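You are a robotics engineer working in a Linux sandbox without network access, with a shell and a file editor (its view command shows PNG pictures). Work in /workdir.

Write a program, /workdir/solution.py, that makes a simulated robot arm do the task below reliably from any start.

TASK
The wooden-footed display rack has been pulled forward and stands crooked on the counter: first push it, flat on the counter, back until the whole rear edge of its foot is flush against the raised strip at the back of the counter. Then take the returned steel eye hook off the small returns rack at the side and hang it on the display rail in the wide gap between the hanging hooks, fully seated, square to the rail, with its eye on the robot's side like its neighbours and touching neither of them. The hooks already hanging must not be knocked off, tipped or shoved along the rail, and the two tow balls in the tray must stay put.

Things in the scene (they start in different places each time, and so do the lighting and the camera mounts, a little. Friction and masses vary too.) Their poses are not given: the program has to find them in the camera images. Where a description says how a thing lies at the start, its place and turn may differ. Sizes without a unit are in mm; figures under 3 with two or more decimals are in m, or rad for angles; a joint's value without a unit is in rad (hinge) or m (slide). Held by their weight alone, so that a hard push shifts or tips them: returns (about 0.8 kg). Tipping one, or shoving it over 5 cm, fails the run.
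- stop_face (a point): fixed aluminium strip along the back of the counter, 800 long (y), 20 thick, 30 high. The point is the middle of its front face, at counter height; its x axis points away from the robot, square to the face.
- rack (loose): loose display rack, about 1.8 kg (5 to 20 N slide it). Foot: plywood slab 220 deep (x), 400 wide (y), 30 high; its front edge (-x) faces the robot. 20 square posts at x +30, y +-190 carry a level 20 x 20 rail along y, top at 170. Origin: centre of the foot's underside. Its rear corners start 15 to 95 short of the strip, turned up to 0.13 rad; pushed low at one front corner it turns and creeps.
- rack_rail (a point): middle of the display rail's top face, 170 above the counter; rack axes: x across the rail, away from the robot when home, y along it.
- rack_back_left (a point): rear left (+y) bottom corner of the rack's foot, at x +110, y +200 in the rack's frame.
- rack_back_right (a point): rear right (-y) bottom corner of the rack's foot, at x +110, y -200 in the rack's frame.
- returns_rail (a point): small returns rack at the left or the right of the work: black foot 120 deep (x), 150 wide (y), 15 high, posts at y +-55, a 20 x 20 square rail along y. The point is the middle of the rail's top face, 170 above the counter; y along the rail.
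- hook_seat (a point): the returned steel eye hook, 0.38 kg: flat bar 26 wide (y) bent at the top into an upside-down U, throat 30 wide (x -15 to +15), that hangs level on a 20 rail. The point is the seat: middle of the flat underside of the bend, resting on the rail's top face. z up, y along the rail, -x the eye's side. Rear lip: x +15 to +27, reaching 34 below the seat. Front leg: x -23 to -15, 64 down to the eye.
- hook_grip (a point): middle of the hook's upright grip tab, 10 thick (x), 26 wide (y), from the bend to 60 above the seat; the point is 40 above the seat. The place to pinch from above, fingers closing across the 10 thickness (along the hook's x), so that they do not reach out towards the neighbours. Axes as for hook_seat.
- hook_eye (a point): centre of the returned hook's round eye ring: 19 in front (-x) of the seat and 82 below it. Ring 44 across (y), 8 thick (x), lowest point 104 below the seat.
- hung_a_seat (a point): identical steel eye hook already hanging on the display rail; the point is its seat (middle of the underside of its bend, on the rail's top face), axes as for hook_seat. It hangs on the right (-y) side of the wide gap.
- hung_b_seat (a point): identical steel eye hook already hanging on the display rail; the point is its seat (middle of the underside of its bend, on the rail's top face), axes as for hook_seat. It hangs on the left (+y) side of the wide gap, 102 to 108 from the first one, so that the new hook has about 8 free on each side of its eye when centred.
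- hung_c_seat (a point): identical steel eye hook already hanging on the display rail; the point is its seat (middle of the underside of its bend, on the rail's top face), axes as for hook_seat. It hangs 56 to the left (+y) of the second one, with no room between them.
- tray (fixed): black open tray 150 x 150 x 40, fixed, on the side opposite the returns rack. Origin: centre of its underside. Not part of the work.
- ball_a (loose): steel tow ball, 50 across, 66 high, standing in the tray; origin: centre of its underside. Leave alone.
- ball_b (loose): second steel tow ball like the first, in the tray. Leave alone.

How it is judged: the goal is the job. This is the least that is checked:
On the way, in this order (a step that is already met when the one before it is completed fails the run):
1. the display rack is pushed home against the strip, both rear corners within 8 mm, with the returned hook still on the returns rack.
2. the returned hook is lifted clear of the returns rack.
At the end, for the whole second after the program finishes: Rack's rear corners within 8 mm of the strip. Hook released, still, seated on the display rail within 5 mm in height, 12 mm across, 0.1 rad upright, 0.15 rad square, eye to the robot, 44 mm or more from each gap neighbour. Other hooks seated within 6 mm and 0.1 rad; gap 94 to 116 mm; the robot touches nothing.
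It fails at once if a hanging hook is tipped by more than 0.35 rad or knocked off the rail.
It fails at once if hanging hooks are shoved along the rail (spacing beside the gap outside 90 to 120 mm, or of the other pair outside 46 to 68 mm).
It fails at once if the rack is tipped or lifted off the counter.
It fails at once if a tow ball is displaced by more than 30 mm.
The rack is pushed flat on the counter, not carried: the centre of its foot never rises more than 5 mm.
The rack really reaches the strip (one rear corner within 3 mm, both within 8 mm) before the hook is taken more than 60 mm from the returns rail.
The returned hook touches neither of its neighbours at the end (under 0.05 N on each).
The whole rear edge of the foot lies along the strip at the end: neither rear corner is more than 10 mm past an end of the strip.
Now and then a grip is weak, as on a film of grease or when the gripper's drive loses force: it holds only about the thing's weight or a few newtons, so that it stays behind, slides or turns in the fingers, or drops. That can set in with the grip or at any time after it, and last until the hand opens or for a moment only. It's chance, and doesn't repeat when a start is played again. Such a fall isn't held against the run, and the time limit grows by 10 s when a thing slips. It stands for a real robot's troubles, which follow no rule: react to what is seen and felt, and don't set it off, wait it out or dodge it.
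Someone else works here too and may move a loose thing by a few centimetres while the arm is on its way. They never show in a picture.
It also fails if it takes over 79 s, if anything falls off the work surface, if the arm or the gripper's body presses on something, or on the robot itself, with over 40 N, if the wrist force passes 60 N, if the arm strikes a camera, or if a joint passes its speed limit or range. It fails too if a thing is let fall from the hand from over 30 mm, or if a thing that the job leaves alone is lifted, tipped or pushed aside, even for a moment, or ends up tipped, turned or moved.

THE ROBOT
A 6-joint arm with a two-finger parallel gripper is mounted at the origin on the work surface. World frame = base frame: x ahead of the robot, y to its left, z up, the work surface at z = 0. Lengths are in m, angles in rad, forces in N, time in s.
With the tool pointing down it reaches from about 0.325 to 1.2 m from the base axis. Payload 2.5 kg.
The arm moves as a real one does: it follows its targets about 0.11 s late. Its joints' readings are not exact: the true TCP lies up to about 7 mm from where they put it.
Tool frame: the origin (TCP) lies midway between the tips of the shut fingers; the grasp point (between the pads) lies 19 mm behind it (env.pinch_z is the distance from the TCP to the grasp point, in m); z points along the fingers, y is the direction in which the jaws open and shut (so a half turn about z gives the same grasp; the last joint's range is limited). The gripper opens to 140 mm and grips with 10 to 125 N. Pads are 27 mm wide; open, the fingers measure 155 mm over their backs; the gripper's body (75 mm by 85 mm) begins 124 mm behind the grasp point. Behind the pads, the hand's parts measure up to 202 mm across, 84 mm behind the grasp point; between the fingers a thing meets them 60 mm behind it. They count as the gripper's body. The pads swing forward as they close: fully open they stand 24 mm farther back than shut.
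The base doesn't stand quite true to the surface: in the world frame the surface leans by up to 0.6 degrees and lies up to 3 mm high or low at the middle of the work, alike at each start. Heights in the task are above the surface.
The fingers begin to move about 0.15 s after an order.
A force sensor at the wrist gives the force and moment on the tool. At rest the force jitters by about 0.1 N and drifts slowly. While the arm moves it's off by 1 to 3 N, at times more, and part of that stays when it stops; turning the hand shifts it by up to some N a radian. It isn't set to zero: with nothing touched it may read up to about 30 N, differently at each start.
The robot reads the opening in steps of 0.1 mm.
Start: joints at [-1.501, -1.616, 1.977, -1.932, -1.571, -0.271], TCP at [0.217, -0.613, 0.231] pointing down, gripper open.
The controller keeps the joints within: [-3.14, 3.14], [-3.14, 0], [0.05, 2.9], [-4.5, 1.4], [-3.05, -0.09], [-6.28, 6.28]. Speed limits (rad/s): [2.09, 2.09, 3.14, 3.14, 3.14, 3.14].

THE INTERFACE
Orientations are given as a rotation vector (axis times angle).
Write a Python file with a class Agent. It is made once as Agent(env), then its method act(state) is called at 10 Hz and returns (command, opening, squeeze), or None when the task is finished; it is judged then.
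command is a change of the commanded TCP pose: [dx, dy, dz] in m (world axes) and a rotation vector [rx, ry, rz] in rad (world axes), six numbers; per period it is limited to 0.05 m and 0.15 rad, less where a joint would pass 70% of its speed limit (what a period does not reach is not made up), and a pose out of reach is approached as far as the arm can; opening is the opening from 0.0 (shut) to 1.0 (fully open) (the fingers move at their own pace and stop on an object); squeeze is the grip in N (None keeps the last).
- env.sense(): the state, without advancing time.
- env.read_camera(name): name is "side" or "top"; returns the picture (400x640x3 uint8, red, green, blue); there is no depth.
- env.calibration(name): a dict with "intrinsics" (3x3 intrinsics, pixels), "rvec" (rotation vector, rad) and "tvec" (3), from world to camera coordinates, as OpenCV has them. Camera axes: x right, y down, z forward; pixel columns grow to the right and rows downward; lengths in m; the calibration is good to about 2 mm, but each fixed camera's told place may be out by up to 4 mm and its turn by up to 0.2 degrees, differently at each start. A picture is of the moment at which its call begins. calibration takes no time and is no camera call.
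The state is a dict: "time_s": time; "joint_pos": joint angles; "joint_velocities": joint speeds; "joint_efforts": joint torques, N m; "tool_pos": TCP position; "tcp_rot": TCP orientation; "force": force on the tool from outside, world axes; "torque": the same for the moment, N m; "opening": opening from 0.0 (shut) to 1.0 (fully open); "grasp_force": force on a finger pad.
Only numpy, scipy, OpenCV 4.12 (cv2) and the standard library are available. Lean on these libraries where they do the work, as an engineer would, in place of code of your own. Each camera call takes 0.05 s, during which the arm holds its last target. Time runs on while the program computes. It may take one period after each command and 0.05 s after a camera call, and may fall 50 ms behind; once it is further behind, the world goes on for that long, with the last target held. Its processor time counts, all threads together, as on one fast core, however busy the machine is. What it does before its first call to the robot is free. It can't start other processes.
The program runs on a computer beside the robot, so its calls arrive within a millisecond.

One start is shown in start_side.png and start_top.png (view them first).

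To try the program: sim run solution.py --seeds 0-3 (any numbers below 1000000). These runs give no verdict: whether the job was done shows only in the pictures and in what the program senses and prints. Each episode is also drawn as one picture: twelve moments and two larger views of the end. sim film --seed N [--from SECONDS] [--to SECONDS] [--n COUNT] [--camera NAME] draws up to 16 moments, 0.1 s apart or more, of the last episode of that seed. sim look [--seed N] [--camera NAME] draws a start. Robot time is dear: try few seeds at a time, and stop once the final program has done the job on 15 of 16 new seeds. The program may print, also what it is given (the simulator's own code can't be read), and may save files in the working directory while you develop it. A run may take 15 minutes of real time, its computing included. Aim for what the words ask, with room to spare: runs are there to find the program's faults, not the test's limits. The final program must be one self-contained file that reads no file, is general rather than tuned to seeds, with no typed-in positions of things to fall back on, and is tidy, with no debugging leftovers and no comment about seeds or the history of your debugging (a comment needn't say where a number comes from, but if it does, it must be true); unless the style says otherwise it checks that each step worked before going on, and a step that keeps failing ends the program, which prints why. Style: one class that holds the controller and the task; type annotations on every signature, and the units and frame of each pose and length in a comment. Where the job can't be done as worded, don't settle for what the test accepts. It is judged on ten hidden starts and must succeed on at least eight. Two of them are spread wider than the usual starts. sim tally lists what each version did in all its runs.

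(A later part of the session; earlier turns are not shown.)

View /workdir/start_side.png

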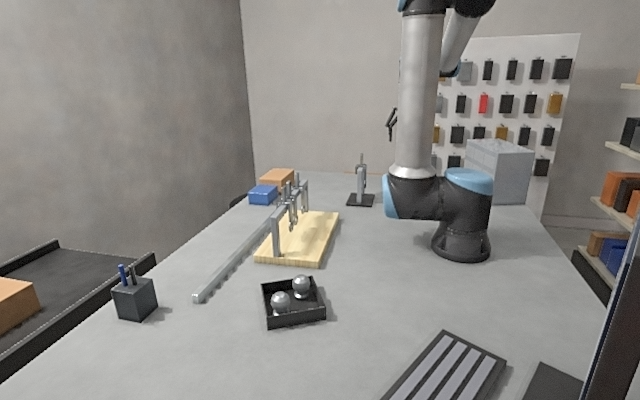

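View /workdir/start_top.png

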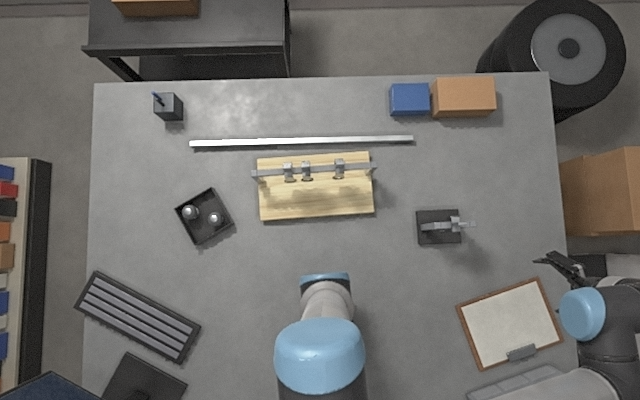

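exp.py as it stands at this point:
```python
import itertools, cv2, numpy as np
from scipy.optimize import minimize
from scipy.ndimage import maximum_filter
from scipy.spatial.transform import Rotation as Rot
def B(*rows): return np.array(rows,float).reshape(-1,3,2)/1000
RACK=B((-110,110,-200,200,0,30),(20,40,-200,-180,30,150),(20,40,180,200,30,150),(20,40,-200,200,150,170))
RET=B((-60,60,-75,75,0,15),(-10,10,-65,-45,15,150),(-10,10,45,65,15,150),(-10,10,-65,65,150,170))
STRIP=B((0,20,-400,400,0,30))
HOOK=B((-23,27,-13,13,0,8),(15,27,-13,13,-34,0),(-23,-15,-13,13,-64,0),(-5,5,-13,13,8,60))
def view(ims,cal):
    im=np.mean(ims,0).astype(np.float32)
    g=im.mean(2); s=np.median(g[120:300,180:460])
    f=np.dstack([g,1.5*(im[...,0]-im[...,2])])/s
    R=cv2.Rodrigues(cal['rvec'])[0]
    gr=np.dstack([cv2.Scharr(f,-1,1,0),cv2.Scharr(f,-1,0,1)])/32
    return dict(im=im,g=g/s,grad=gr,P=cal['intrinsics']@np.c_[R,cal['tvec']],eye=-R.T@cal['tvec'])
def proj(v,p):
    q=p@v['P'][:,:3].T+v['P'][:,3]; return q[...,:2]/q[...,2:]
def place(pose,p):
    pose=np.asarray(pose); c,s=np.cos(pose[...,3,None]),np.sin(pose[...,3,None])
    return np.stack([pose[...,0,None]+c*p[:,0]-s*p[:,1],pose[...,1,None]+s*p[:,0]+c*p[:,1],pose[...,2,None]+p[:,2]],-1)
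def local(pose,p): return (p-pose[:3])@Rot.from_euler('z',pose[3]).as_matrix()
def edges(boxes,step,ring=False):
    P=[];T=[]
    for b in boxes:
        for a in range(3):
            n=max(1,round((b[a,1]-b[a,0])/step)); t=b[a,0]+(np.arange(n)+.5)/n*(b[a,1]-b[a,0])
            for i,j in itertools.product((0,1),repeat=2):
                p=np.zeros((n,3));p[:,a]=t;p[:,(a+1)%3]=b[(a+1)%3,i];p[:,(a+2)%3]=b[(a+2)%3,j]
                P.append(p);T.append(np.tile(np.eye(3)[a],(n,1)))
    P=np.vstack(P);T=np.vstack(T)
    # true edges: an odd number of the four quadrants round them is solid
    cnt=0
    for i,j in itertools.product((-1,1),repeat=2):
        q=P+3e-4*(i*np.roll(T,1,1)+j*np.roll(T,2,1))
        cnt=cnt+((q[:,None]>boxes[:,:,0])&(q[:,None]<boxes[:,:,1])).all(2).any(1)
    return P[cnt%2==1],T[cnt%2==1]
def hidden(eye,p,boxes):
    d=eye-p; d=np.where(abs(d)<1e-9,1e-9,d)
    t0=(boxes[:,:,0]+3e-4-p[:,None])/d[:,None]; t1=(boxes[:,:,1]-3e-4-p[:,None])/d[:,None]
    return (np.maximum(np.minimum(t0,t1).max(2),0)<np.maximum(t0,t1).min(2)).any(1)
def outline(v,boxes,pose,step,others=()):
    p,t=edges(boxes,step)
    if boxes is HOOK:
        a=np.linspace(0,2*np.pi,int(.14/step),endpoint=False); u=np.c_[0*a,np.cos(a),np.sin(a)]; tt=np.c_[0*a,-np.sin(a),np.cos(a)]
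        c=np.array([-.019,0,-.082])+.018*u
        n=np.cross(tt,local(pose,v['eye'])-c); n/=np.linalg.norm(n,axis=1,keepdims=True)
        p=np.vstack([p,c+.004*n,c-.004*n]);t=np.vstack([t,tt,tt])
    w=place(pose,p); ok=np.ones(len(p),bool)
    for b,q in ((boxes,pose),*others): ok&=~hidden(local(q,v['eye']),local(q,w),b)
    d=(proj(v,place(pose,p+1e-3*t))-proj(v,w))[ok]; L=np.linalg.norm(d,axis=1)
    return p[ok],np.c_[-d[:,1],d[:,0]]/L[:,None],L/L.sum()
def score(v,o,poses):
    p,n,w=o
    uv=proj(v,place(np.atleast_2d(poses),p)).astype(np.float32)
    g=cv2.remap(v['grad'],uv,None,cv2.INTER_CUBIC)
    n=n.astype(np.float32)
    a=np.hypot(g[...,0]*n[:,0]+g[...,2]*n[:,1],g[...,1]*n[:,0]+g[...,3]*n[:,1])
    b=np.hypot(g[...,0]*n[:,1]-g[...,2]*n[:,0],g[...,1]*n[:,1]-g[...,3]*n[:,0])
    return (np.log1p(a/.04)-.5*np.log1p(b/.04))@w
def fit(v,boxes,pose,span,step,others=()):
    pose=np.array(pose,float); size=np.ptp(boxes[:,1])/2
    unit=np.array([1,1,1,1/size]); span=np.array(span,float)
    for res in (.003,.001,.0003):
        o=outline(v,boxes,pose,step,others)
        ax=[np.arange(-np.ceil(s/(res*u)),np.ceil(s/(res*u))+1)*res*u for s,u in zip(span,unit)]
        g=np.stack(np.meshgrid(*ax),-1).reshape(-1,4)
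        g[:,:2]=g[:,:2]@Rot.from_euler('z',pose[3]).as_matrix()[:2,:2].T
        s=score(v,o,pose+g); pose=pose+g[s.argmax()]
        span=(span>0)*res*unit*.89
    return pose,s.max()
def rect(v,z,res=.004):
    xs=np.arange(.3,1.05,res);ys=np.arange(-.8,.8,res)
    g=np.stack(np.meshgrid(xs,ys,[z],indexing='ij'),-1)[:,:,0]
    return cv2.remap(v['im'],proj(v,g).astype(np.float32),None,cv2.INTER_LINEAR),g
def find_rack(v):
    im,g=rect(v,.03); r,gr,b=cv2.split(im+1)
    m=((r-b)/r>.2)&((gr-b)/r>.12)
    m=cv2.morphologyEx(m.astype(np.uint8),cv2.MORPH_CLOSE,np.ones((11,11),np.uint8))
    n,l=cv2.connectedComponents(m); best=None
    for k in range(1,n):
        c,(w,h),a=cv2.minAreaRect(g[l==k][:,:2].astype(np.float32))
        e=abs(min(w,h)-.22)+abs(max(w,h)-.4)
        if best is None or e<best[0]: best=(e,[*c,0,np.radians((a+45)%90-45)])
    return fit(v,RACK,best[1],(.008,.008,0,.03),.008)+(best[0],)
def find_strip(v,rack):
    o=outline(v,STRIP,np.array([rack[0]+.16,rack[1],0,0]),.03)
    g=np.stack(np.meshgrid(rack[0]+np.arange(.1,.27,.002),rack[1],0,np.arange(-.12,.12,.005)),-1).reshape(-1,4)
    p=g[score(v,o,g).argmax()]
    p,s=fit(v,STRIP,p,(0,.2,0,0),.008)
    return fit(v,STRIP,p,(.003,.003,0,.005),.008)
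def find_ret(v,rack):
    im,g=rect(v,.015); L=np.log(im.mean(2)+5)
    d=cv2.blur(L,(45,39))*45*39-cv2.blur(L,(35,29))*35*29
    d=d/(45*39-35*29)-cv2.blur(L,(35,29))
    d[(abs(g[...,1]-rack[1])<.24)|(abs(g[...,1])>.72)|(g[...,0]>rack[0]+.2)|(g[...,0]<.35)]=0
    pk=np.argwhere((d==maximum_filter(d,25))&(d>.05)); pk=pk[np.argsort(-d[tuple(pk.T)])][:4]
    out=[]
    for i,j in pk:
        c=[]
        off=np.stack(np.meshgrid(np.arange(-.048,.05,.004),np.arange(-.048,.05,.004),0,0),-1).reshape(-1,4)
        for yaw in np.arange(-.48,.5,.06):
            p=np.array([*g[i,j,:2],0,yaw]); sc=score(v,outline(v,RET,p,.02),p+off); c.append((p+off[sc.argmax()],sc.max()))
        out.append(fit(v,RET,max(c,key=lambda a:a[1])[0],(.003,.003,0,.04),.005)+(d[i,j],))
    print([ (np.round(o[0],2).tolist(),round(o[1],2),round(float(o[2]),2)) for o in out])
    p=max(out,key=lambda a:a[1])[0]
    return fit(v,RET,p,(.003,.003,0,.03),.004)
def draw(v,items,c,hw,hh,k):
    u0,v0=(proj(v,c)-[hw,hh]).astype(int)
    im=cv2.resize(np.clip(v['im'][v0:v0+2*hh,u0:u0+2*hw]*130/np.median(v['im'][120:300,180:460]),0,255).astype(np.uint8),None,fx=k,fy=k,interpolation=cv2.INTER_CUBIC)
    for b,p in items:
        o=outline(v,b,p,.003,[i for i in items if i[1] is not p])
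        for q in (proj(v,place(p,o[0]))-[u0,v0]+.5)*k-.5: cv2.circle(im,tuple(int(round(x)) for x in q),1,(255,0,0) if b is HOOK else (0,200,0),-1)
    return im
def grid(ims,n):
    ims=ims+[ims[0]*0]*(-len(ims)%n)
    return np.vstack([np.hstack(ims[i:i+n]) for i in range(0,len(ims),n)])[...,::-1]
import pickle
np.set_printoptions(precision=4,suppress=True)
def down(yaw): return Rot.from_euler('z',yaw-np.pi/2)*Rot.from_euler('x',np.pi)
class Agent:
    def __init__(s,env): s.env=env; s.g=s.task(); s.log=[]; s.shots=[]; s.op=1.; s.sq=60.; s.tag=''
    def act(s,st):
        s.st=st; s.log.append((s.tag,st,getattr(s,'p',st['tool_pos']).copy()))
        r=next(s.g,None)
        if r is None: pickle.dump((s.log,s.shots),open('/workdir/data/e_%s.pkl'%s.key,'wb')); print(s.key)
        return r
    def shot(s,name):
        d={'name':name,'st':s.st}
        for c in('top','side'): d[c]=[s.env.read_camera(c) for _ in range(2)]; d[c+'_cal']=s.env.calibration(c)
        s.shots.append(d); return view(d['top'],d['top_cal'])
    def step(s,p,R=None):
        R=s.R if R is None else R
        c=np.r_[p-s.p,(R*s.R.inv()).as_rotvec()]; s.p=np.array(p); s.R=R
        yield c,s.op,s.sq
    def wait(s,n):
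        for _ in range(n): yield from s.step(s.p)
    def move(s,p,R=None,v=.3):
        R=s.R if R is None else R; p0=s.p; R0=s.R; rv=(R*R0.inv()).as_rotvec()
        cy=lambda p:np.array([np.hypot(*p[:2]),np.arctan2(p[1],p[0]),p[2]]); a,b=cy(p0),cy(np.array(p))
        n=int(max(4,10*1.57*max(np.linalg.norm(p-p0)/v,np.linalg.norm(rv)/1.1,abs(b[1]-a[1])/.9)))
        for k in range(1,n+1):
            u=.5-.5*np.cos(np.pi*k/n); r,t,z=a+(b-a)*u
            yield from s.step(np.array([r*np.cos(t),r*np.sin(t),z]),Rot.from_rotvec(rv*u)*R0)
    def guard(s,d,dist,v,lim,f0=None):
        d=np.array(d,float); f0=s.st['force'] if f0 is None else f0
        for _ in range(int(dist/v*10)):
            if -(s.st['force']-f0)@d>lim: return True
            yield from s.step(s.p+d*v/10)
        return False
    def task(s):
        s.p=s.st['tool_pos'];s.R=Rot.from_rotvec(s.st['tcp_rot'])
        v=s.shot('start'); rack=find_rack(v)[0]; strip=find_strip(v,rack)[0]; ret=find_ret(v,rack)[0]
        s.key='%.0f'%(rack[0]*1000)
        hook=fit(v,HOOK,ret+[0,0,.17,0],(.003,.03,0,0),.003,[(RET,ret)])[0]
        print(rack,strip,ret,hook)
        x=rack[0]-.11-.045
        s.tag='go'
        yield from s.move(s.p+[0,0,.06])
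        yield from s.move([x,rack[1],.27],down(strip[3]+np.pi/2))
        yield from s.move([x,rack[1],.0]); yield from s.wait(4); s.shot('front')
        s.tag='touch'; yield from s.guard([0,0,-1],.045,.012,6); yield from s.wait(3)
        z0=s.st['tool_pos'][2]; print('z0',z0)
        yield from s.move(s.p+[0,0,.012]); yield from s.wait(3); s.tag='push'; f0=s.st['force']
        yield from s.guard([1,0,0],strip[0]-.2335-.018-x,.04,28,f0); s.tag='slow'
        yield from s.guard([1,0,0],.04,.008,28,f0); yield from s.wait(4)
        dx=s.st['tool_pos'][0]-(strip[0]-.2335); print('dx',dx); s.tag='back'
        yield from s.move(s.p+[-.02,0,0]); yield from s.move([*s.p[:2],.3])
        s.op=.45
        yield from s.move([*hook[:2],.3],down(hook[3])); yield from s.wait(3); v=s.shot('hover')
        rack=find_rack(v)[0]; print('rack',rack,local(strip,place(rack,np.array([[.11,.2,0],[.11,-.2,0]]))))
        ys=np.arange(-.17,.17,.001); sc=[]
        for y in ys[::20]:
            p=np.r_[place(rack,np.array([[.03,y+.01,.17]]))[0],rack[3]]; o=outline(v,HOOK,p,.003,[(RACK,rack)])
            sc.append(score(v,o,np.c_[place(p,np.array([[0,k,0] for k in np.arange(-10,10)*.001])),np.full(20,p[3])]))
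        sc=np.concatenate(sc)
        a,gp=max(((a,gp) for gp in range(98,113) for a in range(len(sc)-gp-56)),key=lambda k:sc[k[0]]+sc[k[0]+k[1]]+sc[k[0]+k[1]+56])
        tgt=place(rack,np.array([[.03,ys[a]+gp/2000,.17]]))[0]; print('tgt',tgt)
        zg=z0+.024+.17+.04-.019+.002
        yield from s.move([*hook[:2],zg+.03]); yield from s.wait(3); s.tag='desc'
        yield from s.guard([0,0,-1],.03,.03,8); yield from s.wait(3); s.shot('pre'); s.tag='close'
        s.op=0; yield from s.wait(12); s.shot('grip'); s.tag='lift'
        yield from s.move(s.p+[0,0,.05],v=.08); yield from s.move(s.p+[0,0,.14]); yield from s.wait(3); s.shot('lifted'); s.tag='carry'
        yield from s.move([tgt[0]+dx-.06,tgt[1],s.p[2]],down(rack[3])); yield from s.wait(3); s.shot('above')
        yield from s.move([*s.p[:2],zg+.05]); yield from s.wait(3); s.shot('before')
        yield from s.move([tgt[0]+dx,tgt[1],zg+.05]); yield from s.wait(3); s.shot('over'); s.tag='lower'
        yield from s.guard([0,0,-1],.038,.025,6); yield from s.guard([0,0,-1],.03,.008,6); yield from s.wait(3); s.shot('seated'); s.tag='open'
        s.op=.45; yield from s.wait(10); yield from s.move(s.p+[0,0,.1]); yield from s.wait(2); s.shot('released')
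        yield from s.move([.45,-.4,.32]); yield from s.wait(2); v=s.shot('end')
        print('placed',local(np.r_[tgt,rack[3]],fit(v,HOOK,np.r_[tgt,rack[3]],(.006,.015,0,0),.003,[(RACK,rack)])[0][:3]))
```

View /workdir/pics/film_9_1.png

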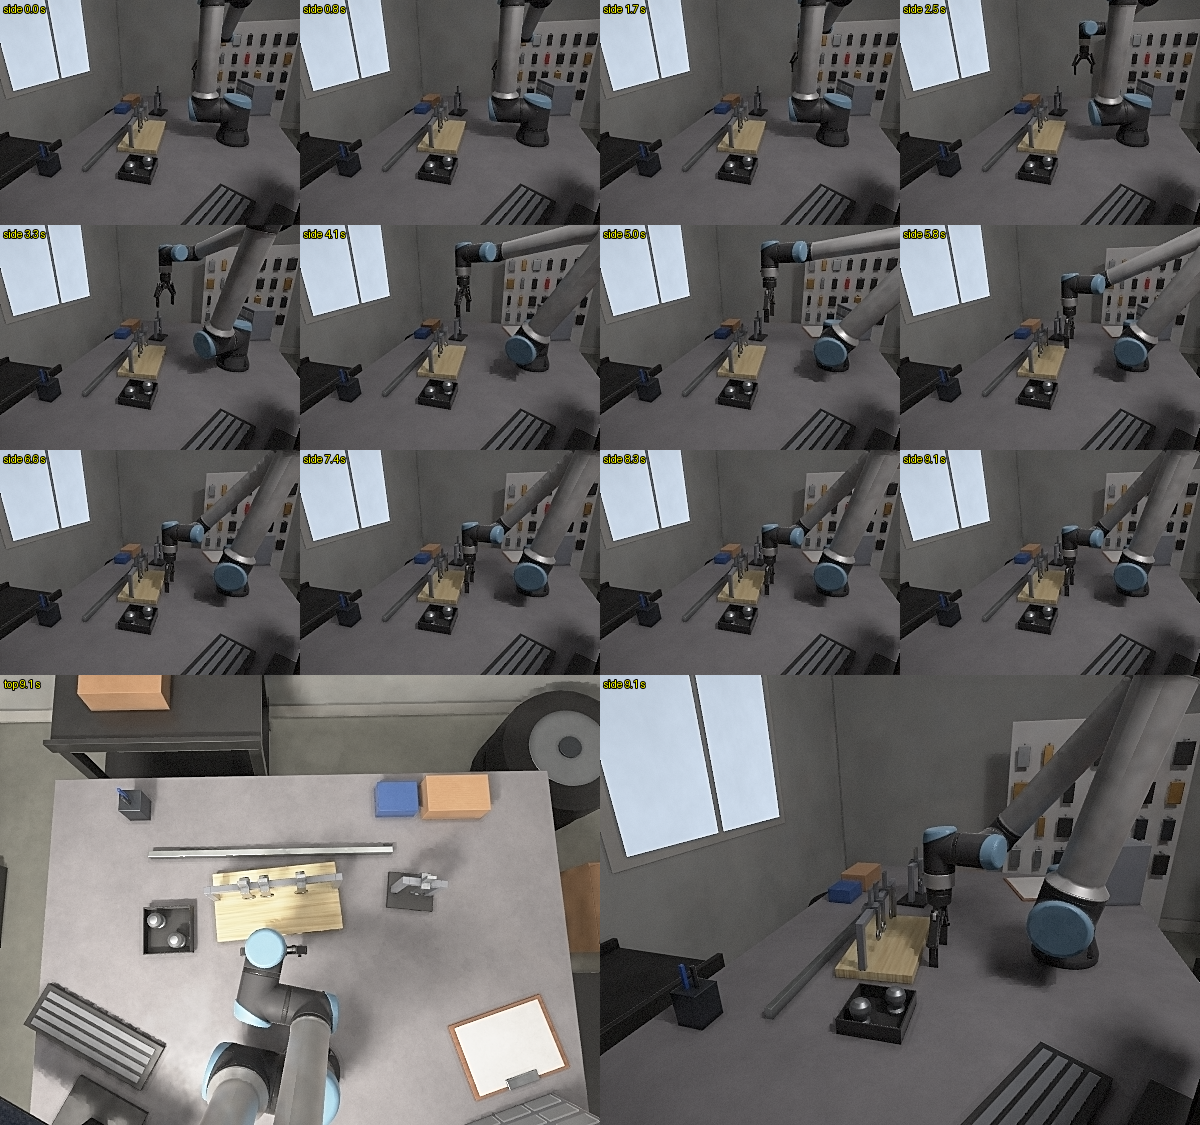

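```bash
cd /workdir; python3 - <<'E'
s=open('exp.py').read()
s=s.replace("""        r=next(s.g,None)
""","""        r=next(s.g,None)
        if s.tag in('touch','push','slow','lower','close','desc','lift'): print(s.tag,'%.1f'%st['time_s'],np.round(1000*st['tool_pos'],1),np.round(1000*(s.log[-1][2]-st['tool_pos']),1),np.round(st['force']-s.log[0][1]['force'],1),'%.1f %.0f'%(st['opening']*140,st['grasp_force']))
""")
s=s.replace("if -(s.st['force']-f0)@d>lim: return True","""if -(s.st['force']-f0)@d>lim:
                s.hit=s.st['tool_pos']; yield from s.step(s.p+d*((s.hit-s.p)@d-.0005)); return True""")
s=s.replace("[x,rack[1],.0]","[x,rack[1],-.012]").replace(".045,.012,6",".025,.004,4").replace(".04,.008,28",".04,.003,24").replace(".03,.008,6",".03,.004,5")
open('exp.py','w').write(s)
E
sim run exp.py --seeds 7-7
```

```text
seed 7: ran (49.23 s, 0.82 s of it while the program computed)
  peaks (forces smoothed over 0.04 s; joint_speed as a share of its limit): {'wrist_N': 43.07, 'joint_speed': 0.53}
  printed:
    [([0.36, -0.39, 0.0, -0.31], np.float64(0.55), 0.42), ([0.43, 0.48, 0.0, 0.25], np.float64(1.14), 0.4), ([0.58, -0.2, 0.0, 0.02], np.float64(0.58), 0.18), ([0.6, 0.35, 0.0, 0.01], np.float64(0.7), 0.16)]
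    [ 0.4482  0.0819  0.     -0.1292] [0.6186 0.1016 0.     0.0018] [0.432  0.4787 0.     0.2453] [0.4318 0.4783 0.17   0.2453]
    touch 6.6 [293.2  82.  -12. ] [ 0. -0.  0.] [-1.   0.5  0.4] 139.9 0
    touch 6.9 [293.2  81.9 -12.1] [-0.  -0.  -0.3] [-1.   0.4  0.2] 139.9 0
    touch 7.0 [293.2  81.9 -12.4] [-0.   0.  -0.4] [-1.2  0.5  0.3] 139.9 0
    touch 7.1 [293.2  81.9 -12.8] [ 0.  -0.  -0.4] [-1.   0.4  0.2] 139.9 0
    touch 7.2 [293.2  82.  -13.2] [-0.  -0.  -0.4] [-1.2  0.5  0.3] 139.9 0
    touch 7.3 [293.2  81.9 -13.6] [-0.  -0.  -0.4] [-0.7  0.4  0.1] 139.9 0
    touch 7.4 [293.2  81.9 -14. ] [-0.  -0.  -0.4] [-0.9  0.5  0.3] 139.9 0
    touch 7.5 [293.2  81.9 -14.4] [ 0.  -0.  -0.4] [-1.1  0.5  0.1] 139.9 0
    touch 7.6 [293.2  82.  -14.8] [-0.  -0.  -0.4] [-0.8  0.5  0.1] 139.9 0
    touch 7.7 [293.2  81.9 -15.2] [ 0.  -0.  -0.4] [-0.7  0.6  0.1] 139.9 0
    touch 7.8 [293.2  81.9 -15.6] [-0.  -0.  -0.4] [-0.9  0.6  0.1] 139.9 0
    touch 7.9 [293.2  82.  -16. ] [-0.  -0.  -0.4] [-0.9  0.6  0.1] 139.9 0
    touch 8.0 [293.2  82.  -16.4] [-0.  -0.  -0.4] [-0.8  0.3  0.1] 139.9 0
    touch 8.1 [293.2  82.  -16.8] [ 0.  -0.  -0.4] [-0.9  0.5  0.2] 139.9 0
    touch 8.2 [293.2  82.  -17.2] [ 0.  -0.  -0.4] [-0.8  0.3 -0.1] 139.9 0
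    touch 8.3 [293.2  82.  -17.6] [ 0.  -0.  -0.4] [-0.8  0.3 -0.1] 139.9 0
    touch 8.4 [293.2  81.9 -18. ] [ 0.  -0.  -0.4] [-1.1  0.5  0.1] 139.9 0
    touch 8.5 [293.2  81.9 -18.4] [-0.  -0.  -0.4] [-1.   0.3  0.1] 139.9 0
    touch 8.6 [293.2  81.9 -18.8] [-0.  -0.  -0.4] [-0.7  0.3  0.2] 139.9 0
    touch 8.7 [293.2  82.  -19.2] [ 0.  -0.  -0.4] [-1.   0.2  0.1] 139.9 0
    touch 8.8 [293.2  81.9 -19.6] [ 0.  -0.  -0.4] [-0.9  0.5  0. ] 139.9 0
    touch 8.9 [293.2  81.9 -20. ] [-0.  -0.  -0.4] [-0.8  0.3  0. ] 139.9 0
    touch 9.0 [293.2  82.  -20.4] [-0.  -0.  -0.4] [-0.9  0.5  0.1] 139.9 0
    touch 9.1 [293.2  81.9 -20.8] [ 0.  -0.  -0.4] [-0.8  0.4 -0.1] 139.9 0
    touch 9.2 [293.2  82.  -21.2] [ 0.  -0.  -0.4] [-0.9  0.6 -0.2] 139.9 0
    touch 9.3 [293.2  81.9 -21.6] [ 0.  -0.  -0.4] [-0.9  0.3 -0.2] 139.9 0
    touch 9.4 [293.2  82.  -22. ] [ 0.  -0.  -0.4] [-1.2  0.4 -0.2] 139.9 0
    touch 9.5 [293.2  82.  -22.4] [ 0.  -0.  -0.4] [-0.9  0.7 -0.1] 139.9 0
    touch 9.6 [293.2  81.9 -22.8] [-0.  -0.  -0.4] [-1.   0.6  0.1] 139.9 0
    touch 9.7 [293.2  81.9 -23.2] [ 0.  -0.  -0.4] [-1.   0.5 -0.1] 139.9 0
    touch 9.8 [293.2  81.9 -23.6] [ 0.  -0.  -0.4] [-1.   0.5 -0.1] 139.9 0
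    touch 9.9 [293.3  81.9 -23.8] [-0.1  0.1 -0.6] [-17.3   6.2  30.3] 140.1 15
    touch 10.0 [293.3  81.9 -23.8] [-0.1  0.1  0.5] [-15.8   5.7  24.6] 140.1 12
    touch 10.1 [293.2  81.9 -23.5] [-0.  -0.   0.2] [-0.9  0.6 -0. ] 139.9 0
    touch 10.2 [293.2  81.9 -23.3] [-0. -0.  0.] [-0.9  0.6 -0.1] 139.9 0
    z0 -0.02331152076434795
    touch 10.3 [293.2  81.9 -23.3] [-0. -0. -0.] [-1.   0.6 -0.1] 139.9 0
    touch 10.4 [293.1  82.  -23. ] [ 0.1 -0.   1.4] [-0.8  0.4 -0.2] 139.9 0
    touch 10.5 [293.1  82.  -21.1] [ 0.1 -0.   3.8] [-1.   0.2 -0. ] 139.9 0
    touch 10.6 [293.1  82.  -17.5] [ 0.1 -0.   4.4] [-1.4  0.3  0.4] 139.9 0
    touch 10.7 [293.3  81.9 -13.7] [-0.1  0.   2.4] [-1.   0.4  0.3] 139.9 0
    touch 10.8 [293.3  81.9 -11.8] [-0.1  0.   0.5] [-0.9  0.5  0.6] 139.9 0
    touch 10.9 [293.3  81.9 -11.3] [-0.1  0.   0. ] [-0.8  0.4  0.1] 139.9 0
    push 11.0 [293.2  81.9 -11.3] [-0. -0. -0.] [-0.7  0.3 -0.1] 139.9 0
    push 11.1 [293.9  82.  -11.4] [ 3.3 -0.   0. ] [-1.5  0.6 -0.4] 139.9 0
    push 11.2 [297.2  82.  -11.3] [ 4. -0. -0.] [-1.4  0.5  0.1] 139.9 0
    push 11.3 [301.1  81.9 -11.3] [ 4.1  0.  -0. ] [-0.8  0.1  0.1] 139.9 0
    push 11.4 [305.   81.9 -11.3] [ 4.2  0.  -0. ] [-1.  -0.1 -0.3] 139.9 0
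    push 11.5 [309.   81.9 -11.3] [ 4.2  0.  -0. ] [-1.4  0.3 -0.1] 139.9 0
    push 11.6 [313.   81.9 -11.3] [ 4.2 -0.  -0. ] [-1.1  0.4  0.2] 139.9 0
    push 11.7 [317.   81.9 -11.3] [ 4.2  0.  -0. ] [-1.1  0.   0.1] 139.9 0
    push 11.8 [320.6  81.8 -11.5] [4.6 0.2 0.2] [-9.2 -2.2  6.1] 140.1 4
    push 11.9 [324.6  81.7 -11.5] [4.6 0.2 0.2] [-9.1 -1.8  7. ] 140.1 4
    push 12.0 [328.6  81.7 -11.5] [4.6 0.2 0.1] [-9.5 -1.8  6.7] 140.1 4
    push 12.1 [332.6  81.7 -11.5] [4.6 0.2 0.1] [-9.4 -1.8  7.5] 140.1 4
    push 12.2 [336.6  81.7 -11.4] [4.6 0.2 0.1] [-9.3 -1.9  7.6] 140.1 4
    push 12.3 [340.6  81.7 -11.4] [4.6 0.2 0.1] [-9.3 -2.   8. ] 140.1 4
    push 12.4 [344.7  81.7 -11.4] [4.5 0.2 0.1] [-9.7 -2.3  7.3] 140.1 4
    push 12.5 [348.7  81.7 -11.4] [4.5 0.3 0.1] [-9.6 -2.4  8.3] 140.1 4
    push 12.6 [352.6  81.7 -11.4] [4.6 0.2 0.1] [-9.3 -1.8  8. ] 140.1 4
    push 12.7 [356.7  81.7 -11.4] [4.6 0.2 0.1] [-9.5 -2.2  8.2] 140.1 4
    slow 12.8 [360.7  81.7 -11.4] [4.6 0.3 0.1] [-9.6 -2.1  8.4] 140.1 4
    slow 12.9 [364.   81.7 -11.4] [1.5 0.2 0.1] [-8.1 -1.7  6.5] 140.1 4
    slow 13.0 [365.   81.7 -11.4] [0.8 0.2 0.1] [-9.3 -1.9  7.9] 140.1 4
    slow 13.1 [365.4  81.7 -11.4] [0.7 0.2 0.1] [-9.7 -2.1  8.5] 140.1 4
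    slow 13.2 [365.7  81.7 -11.4] [0.7 0.2 0.1] [-9.7 -2.   8.3] 140.1 4
    slow 13.3 [366.   81.7 -11.4] [0.7 0.2 0.1] [-9.5 -2.3  8.4] 140.1 4
    slow 13.4 [366.3  81.7 -11.4] [0.7 0.2 0.1] [-9.5 -2.5  8.4] 140.1 4
    slow 13.5 [366.6  81.7 -11.4] [0.7 0.2 0.1] [-9.4 -2.5  8.5] 140.1 4
    slow 13.6 [366.9  81.7 -11.4] [0.7 0.2 0.1] [-9.5 -2.4  8.5] 140.1 4
    slow 13.7 [367.2  81.7 -11.4] [0.7 0.3 0.1] [-9.6 -2.5  8.4] 140.1 4
    slow 13.8 [367.5  81.7 -11.4] [0.7 0.3 0.1] [-9.5 -2.4  8.5] 140.1 4
    slow 13.9 [367.8  81.7 -11.4] [0.7 0.2 0.1] [-9.5 -2.4  8.4] 140.1 4
    slow 14.0 [368.1  81.7 -11.4] [0.7 0.3 0.1] [-9.5 -2.4  8.4] 140.1 4
    slow 14.1 [368.4  81.7 -11.4] [0.7 0.2 0.1] [-9.5 -2.4  8.2] 140.1 4
    slow 14.2 [368.7  81.7 -11.4] [0.7 0.2 0.1] [-9.5 -2.4  8.2] 140.1 4
    slow 14.3 [369.   81.7 -11.4] [0.7 0.2 0.1] [-9.5 -2.4  8.3] 140.1 4
    slow 14.4 [369.3  81.7 -11.4] [0.7 0.2 0.1] [-9.6 -2.5  8.2] 140.1 4
    slow 14.5 [369.6  81.7 -11.4] [0.7 0.2 0.1] [-9.5 -2.4  8.2] 140.1 4
    slow 14.6 [369.9  81.7 -11.4] [0.7 0.2 0.1] [-9.6 -2.5  8.2] 140.1 4
    slow 14.7 [370.2  81.7 -11.4] [0.7 0.3 0.1] [-9.6 -2.5  8.3] 140.1 4
    slow 14.8 [370.5  81.7 -11.4] [0.7 0.2 0.1] [-9.6 -2.5  8.2] 140.1 4
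    slow 14.9 [370.8  81.7 -11.4] [0.7 0.3 0.1] [-9.6 -2.4  8.7] 140.1 4
    slow 15.0 [371.1  81.7 -11.4] [0.7 0.3 0.1] [-9.7 -2.5  8.4] 140.1 4
    slow 15.1 [371.4  81.7 -11.4] [0.7 0.2 0.1] [-9.6 -2.5  8.5] 140.1 4
    slow 15.2 [371.7  81.7 -11.4] [0.7 0.3 0.1] [-9.5 -2.5  8.4] 140.1 4
    slow 15.3 [372.   81.7 -11.4] [0.7 0.3 0.1] [-9.5 -2.5  8.1] 140.1 4
    slow 15.4 [372.3  81.7 -11.4] [0.7 0.2 0.1] [-9.5 -2.4  8.2] 140.1 4
    slow 15.5 [372.6  81.7 -11.4] [0.7 0.2 0.1] [-9.7 -2.4  8.1] 140.1 4
    slow 15.6 [372.9  81.7 -11.4] [0.7 0.2 0.1] [-9.6 -2.6  8.3] 140.1 4
    slow 15.7 [373.2  81.7 -11.4] [0.7 0.3 0.1] [-9.5 -2.7  8.2] 140.1 4
    slow 15.8 [373.5  81.7 -11.4] [0.7 0.2 0.1] [-9.4 -2.5  8.3] 140.1 4
    slow 15.9 [373.8  81.7 -11.4] [0.7 0.2 0.1] [-9.6 -2.4  8.5] 140.1 4
    slow 16.0 [374.1  81.7 -11.4] [0.7 0.3 0.1] [-9.6 -2.3  8.6] 140.1 4
    slow 16.1 [374.4  81.7 -11.4] [0.7 0.3 0.1] [-9.6 -2.4  8.3] 140.1 4
    slow 16.2 [374.7  81.7 -11.4] [0.7 0.3 0.1] [-9.6 -2.4  8.4] 140.1 4
    slow 16.3 [375.   81.7 -11.4] [0.7 0.2 0.1] [-9.8 -2.4  8.2] 140.1 4
    slow 16.4 [375.3  81.7 -11.4] [0.7 0.3 0.1] [-9.6 -2.4  8.3] 140.1 4
    slow 16.5 [375.6  81.7 -11.4] [0.7 0.3 0.1] [-9.4 -2.3  8.3] 140.1 4
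    slow 16.6 [375.9  81.7 -11.4] [0.7 0.3 0.1] [-9.5 -2.4  8.4] 140.1 4
    slow 16.7 [376.2  81.7 -11.4] [0.7 0.3 0.1] [-9.5 -2.3  8.3] 140.1 4
    slow 16.8 [376.5  81.7 -11.4] [0.7 0.2 0.1] [-9.3 -2.3  8.4] 140.1 4
    slow 16.9 [376.8  81.7 -11.4] [0.7 0.2 0.1] [-9.5 -2.4  8.3] 140.1 4
    slow 17.0 [377.1  81.7 -11.4] [0.7 0.3 0.1] [-9.5 -2.4  8.5] 140.1 4
    slow 17.1 [377.4  81.7 -11.4] [0.7 0.2 0.1] [-9.5 -2.3  8.1] 140.1 4
    slow 17.2 [377.7  81.7 -11.4] [0.7 0.2 0.1] [-9.5 -2.5  8.2] 140.1 4
    slow 17.3 [378.   81.7 -11.4] [0.7 0.2 0.1] [-9.5 -2.4  8.1] 140.1 4
    slow 17.4 [378.3  81.7 -11.4] [0.7 0.2 0.1] [-9.5 -2.5  8.3] 140.1 4
    slow 17.5 [378.6  81.7 -11.4] [0.7 0.3 0.1] [-9.5 -2.3  8.2] 140.1 4
    slow 17.6 [378.9  81.7 -11.5] [0.7 0.2 0.2] [-9.4 -2.6  7.5] 140.1 4
    slow 17.7 [379.1  81.8 -11.5] [0.8 0.2 0.2] [-9.7 -2.   7.6] 140.1 4
    slow 17.8 [379.4  81.8 -11.5] [0.8 0.1 0.2] [-10.3  -2.    8.7] 140.1 5
    slow 17.9 [379.7  81.8 -11.5] [0.8 0.1 0.2] [-10.3  -1.4   9.1] 140.1 5
    slow 18.0 [380.   81.8 -11.5] [0.8 0.1 0.2] [-10.3  -1.1   8.5] 140.1 5
    slow 18.1 [380.3  81.9 -11.5] [0.8 0.1 0.2] [-10.5  -1.    8.5] 140.1 5
    slow 18.2 [380.6  81.9 -11.5] [0.8 0.  0.2] [-10.8  -0.6   9.6] 140.1 5
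    slow 18.3 [380.9  81.9 -11.5] [0.8 0.  0.2] [-10.9  -0.5   9.6] 140.1 5
    slow 18.4 [381.2  81.9 -11.5] [0.8 0.  0.2] [-11.   -0.4  10. ] 140.1 5
    slow 18.5 [381.5  82.  -11.5] [ 0.8 -0.   0.2] [-10.8  -0.2   9.9] 140.1 5
    slow 18.6 [381.8  82.  -11.5] [ 0.8 -0.   0.2] [-10.9  -0.3   9.8] 140.1 5
    slow 18.7 [382.1  82.  -11.5] [ 0.8 -0.   0.2] [-11.   -0.    9.9] 140.1 5
    slow 18.8 [382.4  82.  -11.5] [ 0.9 -0.   0.2] [-10.7   0.   10.1] 140.1 5
    slow 18.9 [382.7  82.  -11.5] [ 0.8 -0.1  0.2] [-11.    0.1  10.1] 140.1 5
    slow 19.0 [382.9  82.  -11.5] [ 0.9 -0.   0.2] [-10.9   0.    9.9] 140.1 5
    slow 19.1 [383.3  82.  -11.5] [ 0.8 -0.   0.2] [-10.7   0.    9.8] 140.1 5
    slow 19.2 [383.6  82.  -11.5] [ 0.8 -0.1  0.2] [-11.    0.1  10. ] 140.1 5
    slow 19.3 [383.9  82.  -11.5] [ 0.8 -0.1  0.2] [-10.8   0.1   9.9] 140.1 5
    slow 19.4 [384.2  82.  -11.5] [ 0.8 -0.1  0.2] [-10.8   0.1   9.9] 140.1 5
    slow 19.5 [384.5  82.  -11.5] [ 0.9 -0.1  0.2] [-10.9   0.4  10. ] 140.1 5
    slow 19.6 [384.8  82.  -11.5] [ 0.9 -0.1  0.2] [-10.9   0.3  10.1] 140.1 5
    slow 19.7 [385.1  82.  -11.5] [ 0.9 -0.1  0.2] [-10.9   0.3  10.1] 140.1 5
    slow 19.8 [385.4  82.  -11.5] [ 0.8 -0.1  0.2] [-11.1   0.5  10.2] 140.1 5
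    slow 19.9 [385.7  82.  -11.5] [ 0.8 -0.1  0.2] [-11.    0.3  10.2] 140.1 5
    slow 20.0 [386.   82.  -11.5] [ 0.9 -0.1  0.2] [-10.9   0.4  10.2] 140.1 5
    slow 20.1 [386.3  82.  -11.5] [ 0.8 -0.1  0.2] [-11.1   0.5  10.4] 140.1 5
    slow 20.2 [386.6  82.  -11.5] [ 0.8 -0.1  0.2] [-11.    0.6  10.4] 140.1 5
    slow 20.3 [386.9  82.  -11.5] [ 0.8 -0.1  0.2] [-11.    0.5  10.6] 140.1 5
    slow 20.4 [387.2  82.  -11.5] [ 0.9 -0.1  0.2] [-11.    0.3  10.3] 140.1 5
    slow 20.5 [387.5  82.  -11.5] [ 0.9 -0.1  0.2] [-10.7   0.3   9.2] 140.1 5
    slow 20.6 [387.7  82.  -11.5] [ 0.9 -0.1  0.2] [-10.8   0.2   9.9] 140.1 5
    slow 20.7 [388.   82.  -11.5] [ 0.9 -0.1  0.2] [-10.9   0.2   9.9] 140.1 5
    slow 20.8 [388.3  82.  -11.5] [ 0.9 -0.1  0.2] [-10.7   0.5  10.1] 140.1 5
    slow 20.9 [388.7  82.  -11.5] [ 0.8 -0.1  0.2] [-11.    0.4  10. ] 140.1 5
    slow 21.0 [388.9  82.  -11.5] [ 0.9 -0.1  0.2] [-10.8   0.4  10.1] 140.1 5
    slow 21.1 [389.2  82.  -11.5] [ 0.9 -0.1  0.2] [-11.    0.5  10.1] 140.1 5
    slow 21.2 [389.5  82.  -11.5] [ 0.9 -0.1  0.2] [-11.    0.2  10.2] 140.1 5
    slow 21.3 [389.7  82.  -11.6] [ 1.  -0.1  0.3] [-14.9   0.1  13.9] 140.1 7
    slow 21.4 [389.8  82.  -11.7] [ 1.3 -0.1  0.4] [-18.4   0.1  17.2] 140.1 9
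    slow 21.5 [389.9  82.1 -11.8] [ 1.4 -0.1  0.4] [-21.9   1.8  21.2] 140.1 10
    slow 21.6 [390.   82.1 -11.9] [ 1.6 -0.2  0.5] [-23.7   2.8  22. ] 140.1 11
    slow 21.7 [390.1  82.1 -11.9] [ 1.8 -0.2  0.6] [-26.5   3.8  24.8] 140.1 13
    slow 21.8 [390.   82.1 -11.9] [-0.4 -0.1  0.6] [-14.6   3.3  10.9] 140.1 7
    slow 21.9 [389.7  82.1 -11.5] [-0.1 -0.1  0.2] [-1.1  0.6 -0.1] 139.9 0
    slow 22.0 [389.7  82.  -11.3] [-0. -0.  0.] [-0.9  0.5 -0.1] 139.9 0
    slow 22.1 [389.6  82.  -11.3] [-0. -0. -0.] [-0.8  0.4 -0.1] 139.9 0
    dx 0.004504081381845992
    rack [0.5102 0.0971 0.     0.0045] [[ 0.001   0.1959  0.    ]
     [ 0.0021 -0.2041  0.    ]]
    tgt [0.5402 0.0992 0.17  ]
    desc 27.5 [431.7 478.3 223.6] [0.1 0.  0. ] [ 0.   0.  -0.1] 63.1 0
    desc 27.6 [431.9 478.3 223.2] [-0.1 -0.  -2.5] [0.1 0.  0.4] 63.1 0
    desc 27.7 [431.9 478.3 220.8] [-0.1 -0.  -3.1] [-0.1 -0.1  0.1] 63.1 0
    desc 27.8 [431.8 478.3 217.8] [-0.  -0.  -3.1] [ 0.2 -0.2  0.3] 63.1 0
    desc 27.9 [431.8 478.3 214.8] [-0.  -0.  -3.1] [ 0.1 -0.6 -0.3] 63.1 0
    desc 28.0 [431.8 478.3 211.8] [ 0.  -0.  -3.1] [ 0.2 -0.3  0. ] 63.1 0
    desc 28.1 [431.8 478.3 208.8] [-0.  -0.  -3.1] [-0.2 -0.1  0.1] 63.1 0
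    desc 28.2 [431.8 478.3 205.8] [-0.  -0.  -3.1] [-0.2  0.2 -0. ] 63.1 0
    desc 28.3 [431.8 478.3 202.8] [ 0.  -0.  -3.1] [0.1 0.2 0.1] 63.1 0
    desc 28.4 [431.8 478.3 199.8] [-0.  -0.  -3.1] [-0.1  0.1 -0.1] 63.1 0
    desc 28.5 [431.8 478.3 196.8] [-0.  -0.  -3.1] [-0.2  0.1  0. ] 63.1 0
    desc 28.6 [431.7 478.3 194.3] [ 0.1  0.  -0.6] [-0.1  0.4 -0.7] 63.1 0
    desc 28.7 [431.8 478.3 193.7] [ 0.  0. -0.] [-0.1 -0.  -0.1] 63.1 0
    close 28.8 [431.8 478.3 193.7] [ 0. -0.  0.] [ 0.  -0.  -0.1] 63.1 0
    close 29.1 [431.8 478.3 193.7] [-0. -0.  0.] [ 0.1  0.1 -0.1] 63.1 0
    close 29.2 [431.8 478.3 193.7] [ 0. -0.  0.] [-0.  -0.  -0.1] 53.1 0
    close 29.3 [431.8 478.3 193.7] [-0. -0. -0.] [-0.1  0.  -0.1] 28.2 0
    close 29.4 [432.  478.4 193.9] [-0.2 -0.1 -0.2] [-0.2  0.1 -2.4] 8.3 58
    close 29.5 [431.9 478.4 193.9] [-0.1 -0.1 -0.2] [0.1 0.2 1.6] 8.3 60
    close 29.6 [431.9 478.4 193.8] [-0.1 -0.1 -0.2] [0.2 0.2 1.4] 8.3 60
    close 29.7 [431.9 478.4 193.8] [-0.1 -0.1 -0.2] [-0.   0.3  1.6] 8.3 60
    close 29.8 [431.9 478.4 193.9] [-0.1 -0.1 -0.2] [0.2 0.2 1.6] 8.3 60
    close 29.9 [431.9 478.4 193.8] [-0.1 -0.1 -0.2] [0.1 0.1 1.5] 8.3 60
    close 30.0 [431.9 478.4 193.9] [-0.1 -0.1 -0.2] [0.  0.2 1.4] 8.3 60
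    close 30.1 [431.9 478.4 193.8] [-0.1 -0.1 -0.2] [0.2 0.1 1.5] 8.3 60
    lift 30.2 [431.9 478.4 193.9] [-0.1 -0.1 -0.2] [0.1 0.  1.3] 8.3 60
    lift 30.5 [431.8 478.3 194. ] [0.  0.  1.2] [ 0.2  0.1 -3.9] 8.3 60
    lift 30.6 [431.4 478.1 195.3] [0.4 0.2 4.3] [ 0.6  0.4 -4.3] 8.3 59
    lift 30.7 [431.5 478.1 199.4] [0.3 0.2 6.8] [-0.2 -0.1 -4.2] 8.3 59
    lift 30.8 [431.5 478.1 205.8] [0.3 0.2 8.6] [-0.  -1.  -3.9] 8.3 59
    lift 30.9 [431.5 478.1 213.7] [0.3 0.2 9.3] [ 0.6 -0.7 -4.3] 8.3 59
    lift 31.0 [431.6 478.2 222.2] [0.2 0.1 9. ] [ 0.3 -0.5 -4. ] 8.3 59
    lift 31.1 [431.6 478.2 230.2] [0.2 0.1 7.7] [ 0.2 -0.5 -3.1] 8.3 59
    lift 31.2 [431.7 478.2 236.8] [0.1 0.1 5.4] [-0.2  0.  -3.6] 8.3 59
    lift 31.3 [431.7 478.2 241.1] [0.1 0.1 2.5] [ 0.   0.  -3.2] 8.3 59
    lift 31.4 [431.5 478.1 244.1] [0.3 0.2 6.5] [-0.2 -0.1 -4.3] 8.3 59
    lift 31.5 [431.3 478.  252. ] [ 0.5  0.3 18. ] [-0.1 -0.3 -6.1] 8.3 59
    lift 31.6 [431.4 478.  270.3] [ 0.4  0.3 27.8] [-0.5 -0.7 -5.4] 8.3 59
    lift 31.7 [431.7 478.2 297. ] [ 0.1  0.1 32.2] [ 0.2 -0.2 -4.5] 8.3 59
    lift 31.8 [431.9 478.4 327. ] [-0.1 -0.1 30.3] [ 0.5  0.1 -3.6] 8.3 59
    lift 31.9 [432.1 478.5 354.3] [-0.3 -0.2 22.5] [ 0.2  0.6 -2.7] 8.3 59
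    lift 32.0 [432.1 478.5 373.4] [-0.3 -0.2 10.3] [-0.4 -0.  -1.8] 8.3 59
    lift 32.1 [432.  478.4 381.8] [-0.2 -0.1  1.9] [-0.1 -0.1 -2.1] 8.3 59
    lift 32.2 [431.8 478.3 383.2] [ 0.  -0.   0.4] [-0.1 -0.1 -3.5] 8.3 59
    lower 36.9 [544.4  99.2 243.3] [ 0.3 -0.   0.4] [-0.1 -0.4 -3.8] 8.3 59
    lower 37.2 [544.5  99.2 242.9] [ 0.2 -0.  -1.7] [-0.1 -0.4 -3.2] 8.3 59
    lower 37.3 [544.5  99.2 240.9] [ 0.2 -0.  -2.2] [ 0.  -0.3 -3.7] 8.3 59
    lower 37.4 [544.4  99.3 238.4] [ 0.3 -0.1 -2.2] [ 0.1 -0.1 -3.7] 8.3 59
    lower 37.5 [544.4  99.2 235.9] [ 0.3 -0.  -2.2] [ 0.1 -0.1 -4. ] 8.3 59
    lower 37.6 [544.4  99.3 233.4] [ 0.3 -0.1 -2.2] [ 0.1 -0.5 -3.7] 8.3 59
    lower 37.7 [544.4  99.2 230.9] [ 0.3 -0.  -2.2] [ 0.4 -0.1 -3.8] 8.3 59
    lower 37.8 [544.4  99.2 228.4] [ 0.3 -0.1 -2.3] [ 0.3 -0.1 -3.6] 8.3 59
    lower 37.9 [544.4  99.2 225.9] [ 0.3 -0.  -2.2] [-0.1 -0.3 -3.3] 8.3 59
    lower 38.0 [544.4  99.2 223.4] [ 0.3 -0.  -2.2] [ 0.2 -0.4 -3.3] 8.3 59
    lower 38.1 [544.4  99.2 220.9] [ 0.3 -0.  -2.2] [ 0.  -0.2 -3.5] 8.3 59
    lower 38.2 [544.4  99.2 218.4] [ 0.3 -0.  -2.2] [ 0.   0.1 -3.5] 8.3 59
    lower 38.3 [544.4  99.3 215.9] [ 0.3 -0.1 -2.3] [ 0.2 -0.3 -3.3] 8.3 59
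    lower 38.4 [544.4  99.3 213.4] [ 0.3 -0.1 -2.2] [-0.1 -0.3 -3.8] 8.3 59
    lower 38.5 [544.4  99.2 210.9] [ 0.3 -0.1 -2.2] [ 0.1 -0.2 -4. ] 8.3 59
    lower 38.6 [544.4  99.3 208.4] [ 0.3 -0.1 -2.3] [ 0.4 -0.4 -3.9] 8.3 59
    lower 38.7 [544.3  99.3 206.3] [ 0.3 -0.1 -0.5] [ 0.3 -0.2 -4. ] 8.3 59
    lower 38.8 [544.3  99.2 205.5] [ 0.3 -0.  -0.1] [ 0.3 -0.3 -3.6] 8.3 59
    lower 38.9 [544.4  99.2 205. ] [ 0.3 -0.1 -0.1] [ 0.2 -0.3 -3.6] 8.3 59
    lower 39.0 [544.4  99.2 204.6] [ 0.3 -0.  -0. ] [ 0.2 -0.3 -3.7] 8.3 59
    lower 39.1 [544.4  99.2 204.3] [ 0.3 -0.  -0.1] [ 0.2 -0.1 -3.6] 8.3 59
    lower 39.2 [544.4  99.2 203.9] [ 0.3 -0.  -0.1] [ 0.1 -0.4 -3.6] 8.3 59
    lower 39.3 [544.4  99.2 203.5] [ 0.3 -0.1 -0.1] [ 0.2 -0.2 -3.7] 8.3 59
    lower 39.4 [544.4  99.2 203.1] [ 0.3 -0.  -0.1] [ 0.1 -0.4 -3.6] 8.3 59
    lower 39.5 [544.4  99.2 202.7] [ 0.3 -0.1 -0.1] [ 0.2 -0.3 -3.8] 8.3 59
    lower 39.6 [544.4  99.2 202.3] [ 0.3 -0.1 -0.1] [-0.1 -0.3 -3.8] 8.3 59
    lower 39.7 [544.4  99.3 201.8] [ 0.3 -0.1 -0.1] [-0.  -0.3 -3.5] 8.3 59
    lower 39.8 [544.4  99.2 201.5] [ 0.3 -0.1 -0.1] [ 0.1 -0.5 -3.7] 8.3 59
    lower 39.9 [544.4  99.2 201.1] [ 0.3 -0.1 -0.1] [ 0.1 -0.4 -3.4] 8.3 59
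    lower 40.0 [544.4  99.2 200.7] [ 0.3 -0.  -0.1] [ 0.1 -0.4 -3.4] 8.3 59
    lower 40.1 [544.4  99.2 200.3] [ 0.3 -0.  -0.1] [ 0.  -0.4 -3.6] 8.3 59
    lower 40.2 [544.4  99.2 199.8] [ 0.3 -0.  -0.1] [ 0.2 -0.3 -3.6] 8.3 59
    lower 40.3 [544.4  99.2 199.5] [ 0.3 -0.  -0.1] [ 0.  -0.5 -3.7] 8.3 59
    lower 40.4 [544.4  99.2 199. ] [ 0.3 -0.1 -0.1] [ 0.1 -0.6 -3.8] 8.3 59
    lower 40.5 [544.4  99.3 198.6] [ 0.3 -0.1 -0.1] [ 0.1 -0.4 -3.8] 8.3 59
    lower 40.6 [544.4  99.2 198.2] [ 0.3 -0.  -0.1] [ 0.1 -0.3 -3.7] 8.3 59
    lower 40.7 [544.4  99.2 197.8] [ 0.3 -0.1 -0.1] [ 0.  -0.3 -3.8] 8.3 59
    lower 40.8 [544.4  99.3 197.4] [ 0.3 -0.1 -0.1] [ 0.3 -0.2 -3.7] 8.3 59
    lower 40.9 [544.4  99.2 197.1] [ 0.3 -0.1 -0.1] [ 0.1 -0.5 -4. ] 8.3 59
    lower 41.0 [544.4  99.2 196.7] [ 0.3 -0.1 -0.1] [ 0.4 -0.4 -3.8] 8.3 59
    lower 41.1 [544.4  99.2 196.3] [ 0.3 -0.1 -0.1] [ 0.1 -0.5 -3.7] 8.3 59
    lower 41.2 [544.4  99.2 195.9] [ 0.3 -0.  -0.1] [ 0.1 -0.5 -3.6] 8.3 59
    lower 41.3 [544.4  99.2 195.4] [ 0.3 -0.1 -0.1] [ 0.1 -0.4 -3.6] 8.3 59
    lower 41.4 [544.4  99.2 195.1] [ 0.3 -0.  -0.1] [ 0.1 -0.5 -3.7] 8.3 59
    lower 41.5 [544.4  99.2 194.7] [ 0.3 -0.  -0.1] [-0.1 -0.4 -3.7] 8.3 59
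    lower 41.6 [544.4  99.3 194.3] [ 0.3 -0.1 -0.1] [-0.1 -0.3 -3.8] 8.3 59
    lower 41.7 [544.4  99.2 193.9] [ 0.3 -0.1 -0.1] [-0.1 -0.4 -3.8] 8.3 59
    lower 41.8 [544.4  99.2 193.5] [ 0.3 -0.  -0.1] [ 0.  -0.4 -3.9] 8.3 59
    lower 41.9 [544.4  99.2 193.1] [ 0.3 -0.  -0.1] [-0.  -0.3 -3.9] 8.3 59
    lower 42.0 [544.4  99.3 192.7] [ 0.3 -0.1 -0.1] [-0.  -0.3 -4. ] 8.3 59
    lower 42.1 [544.4  99.2 192.3] [ 0.3 -0.1 -0.1] [ 0.1 -0.3 -3.8] 8.3 59
    lower 42.2 [544.4  99.2 191.9] [ 0.2 -0.1 -0.1] [-0.5 -0.3 -0.6] 8.3 60
    lower 42.3 [544.7  99.2 191.9] [-0.  -0.  -0.5] [-1.3 -0.2  3.7] 8.3 60
    lower 42.4 [544.8  99.2 191.9] [-0.1  0.   0.5] [-0.5 -0.6  1.1] 8.3 60
    lower 42.5 [544.5  99.2 192. ] [ 0.2 -0.   0.3] [-0.1 -0.4 -3.7] 8.3 59
    lower 42.6 [544.4  99.2 192. ] [ 0.3 -0.1  0.3] [-0.1 -0.4 -3.9] 8.3 59
    placed [-0.002   0.0013  0.    ]
    448
seed 7 drawn, picture: /workdir/pics/film_11_7.png
1 run
```

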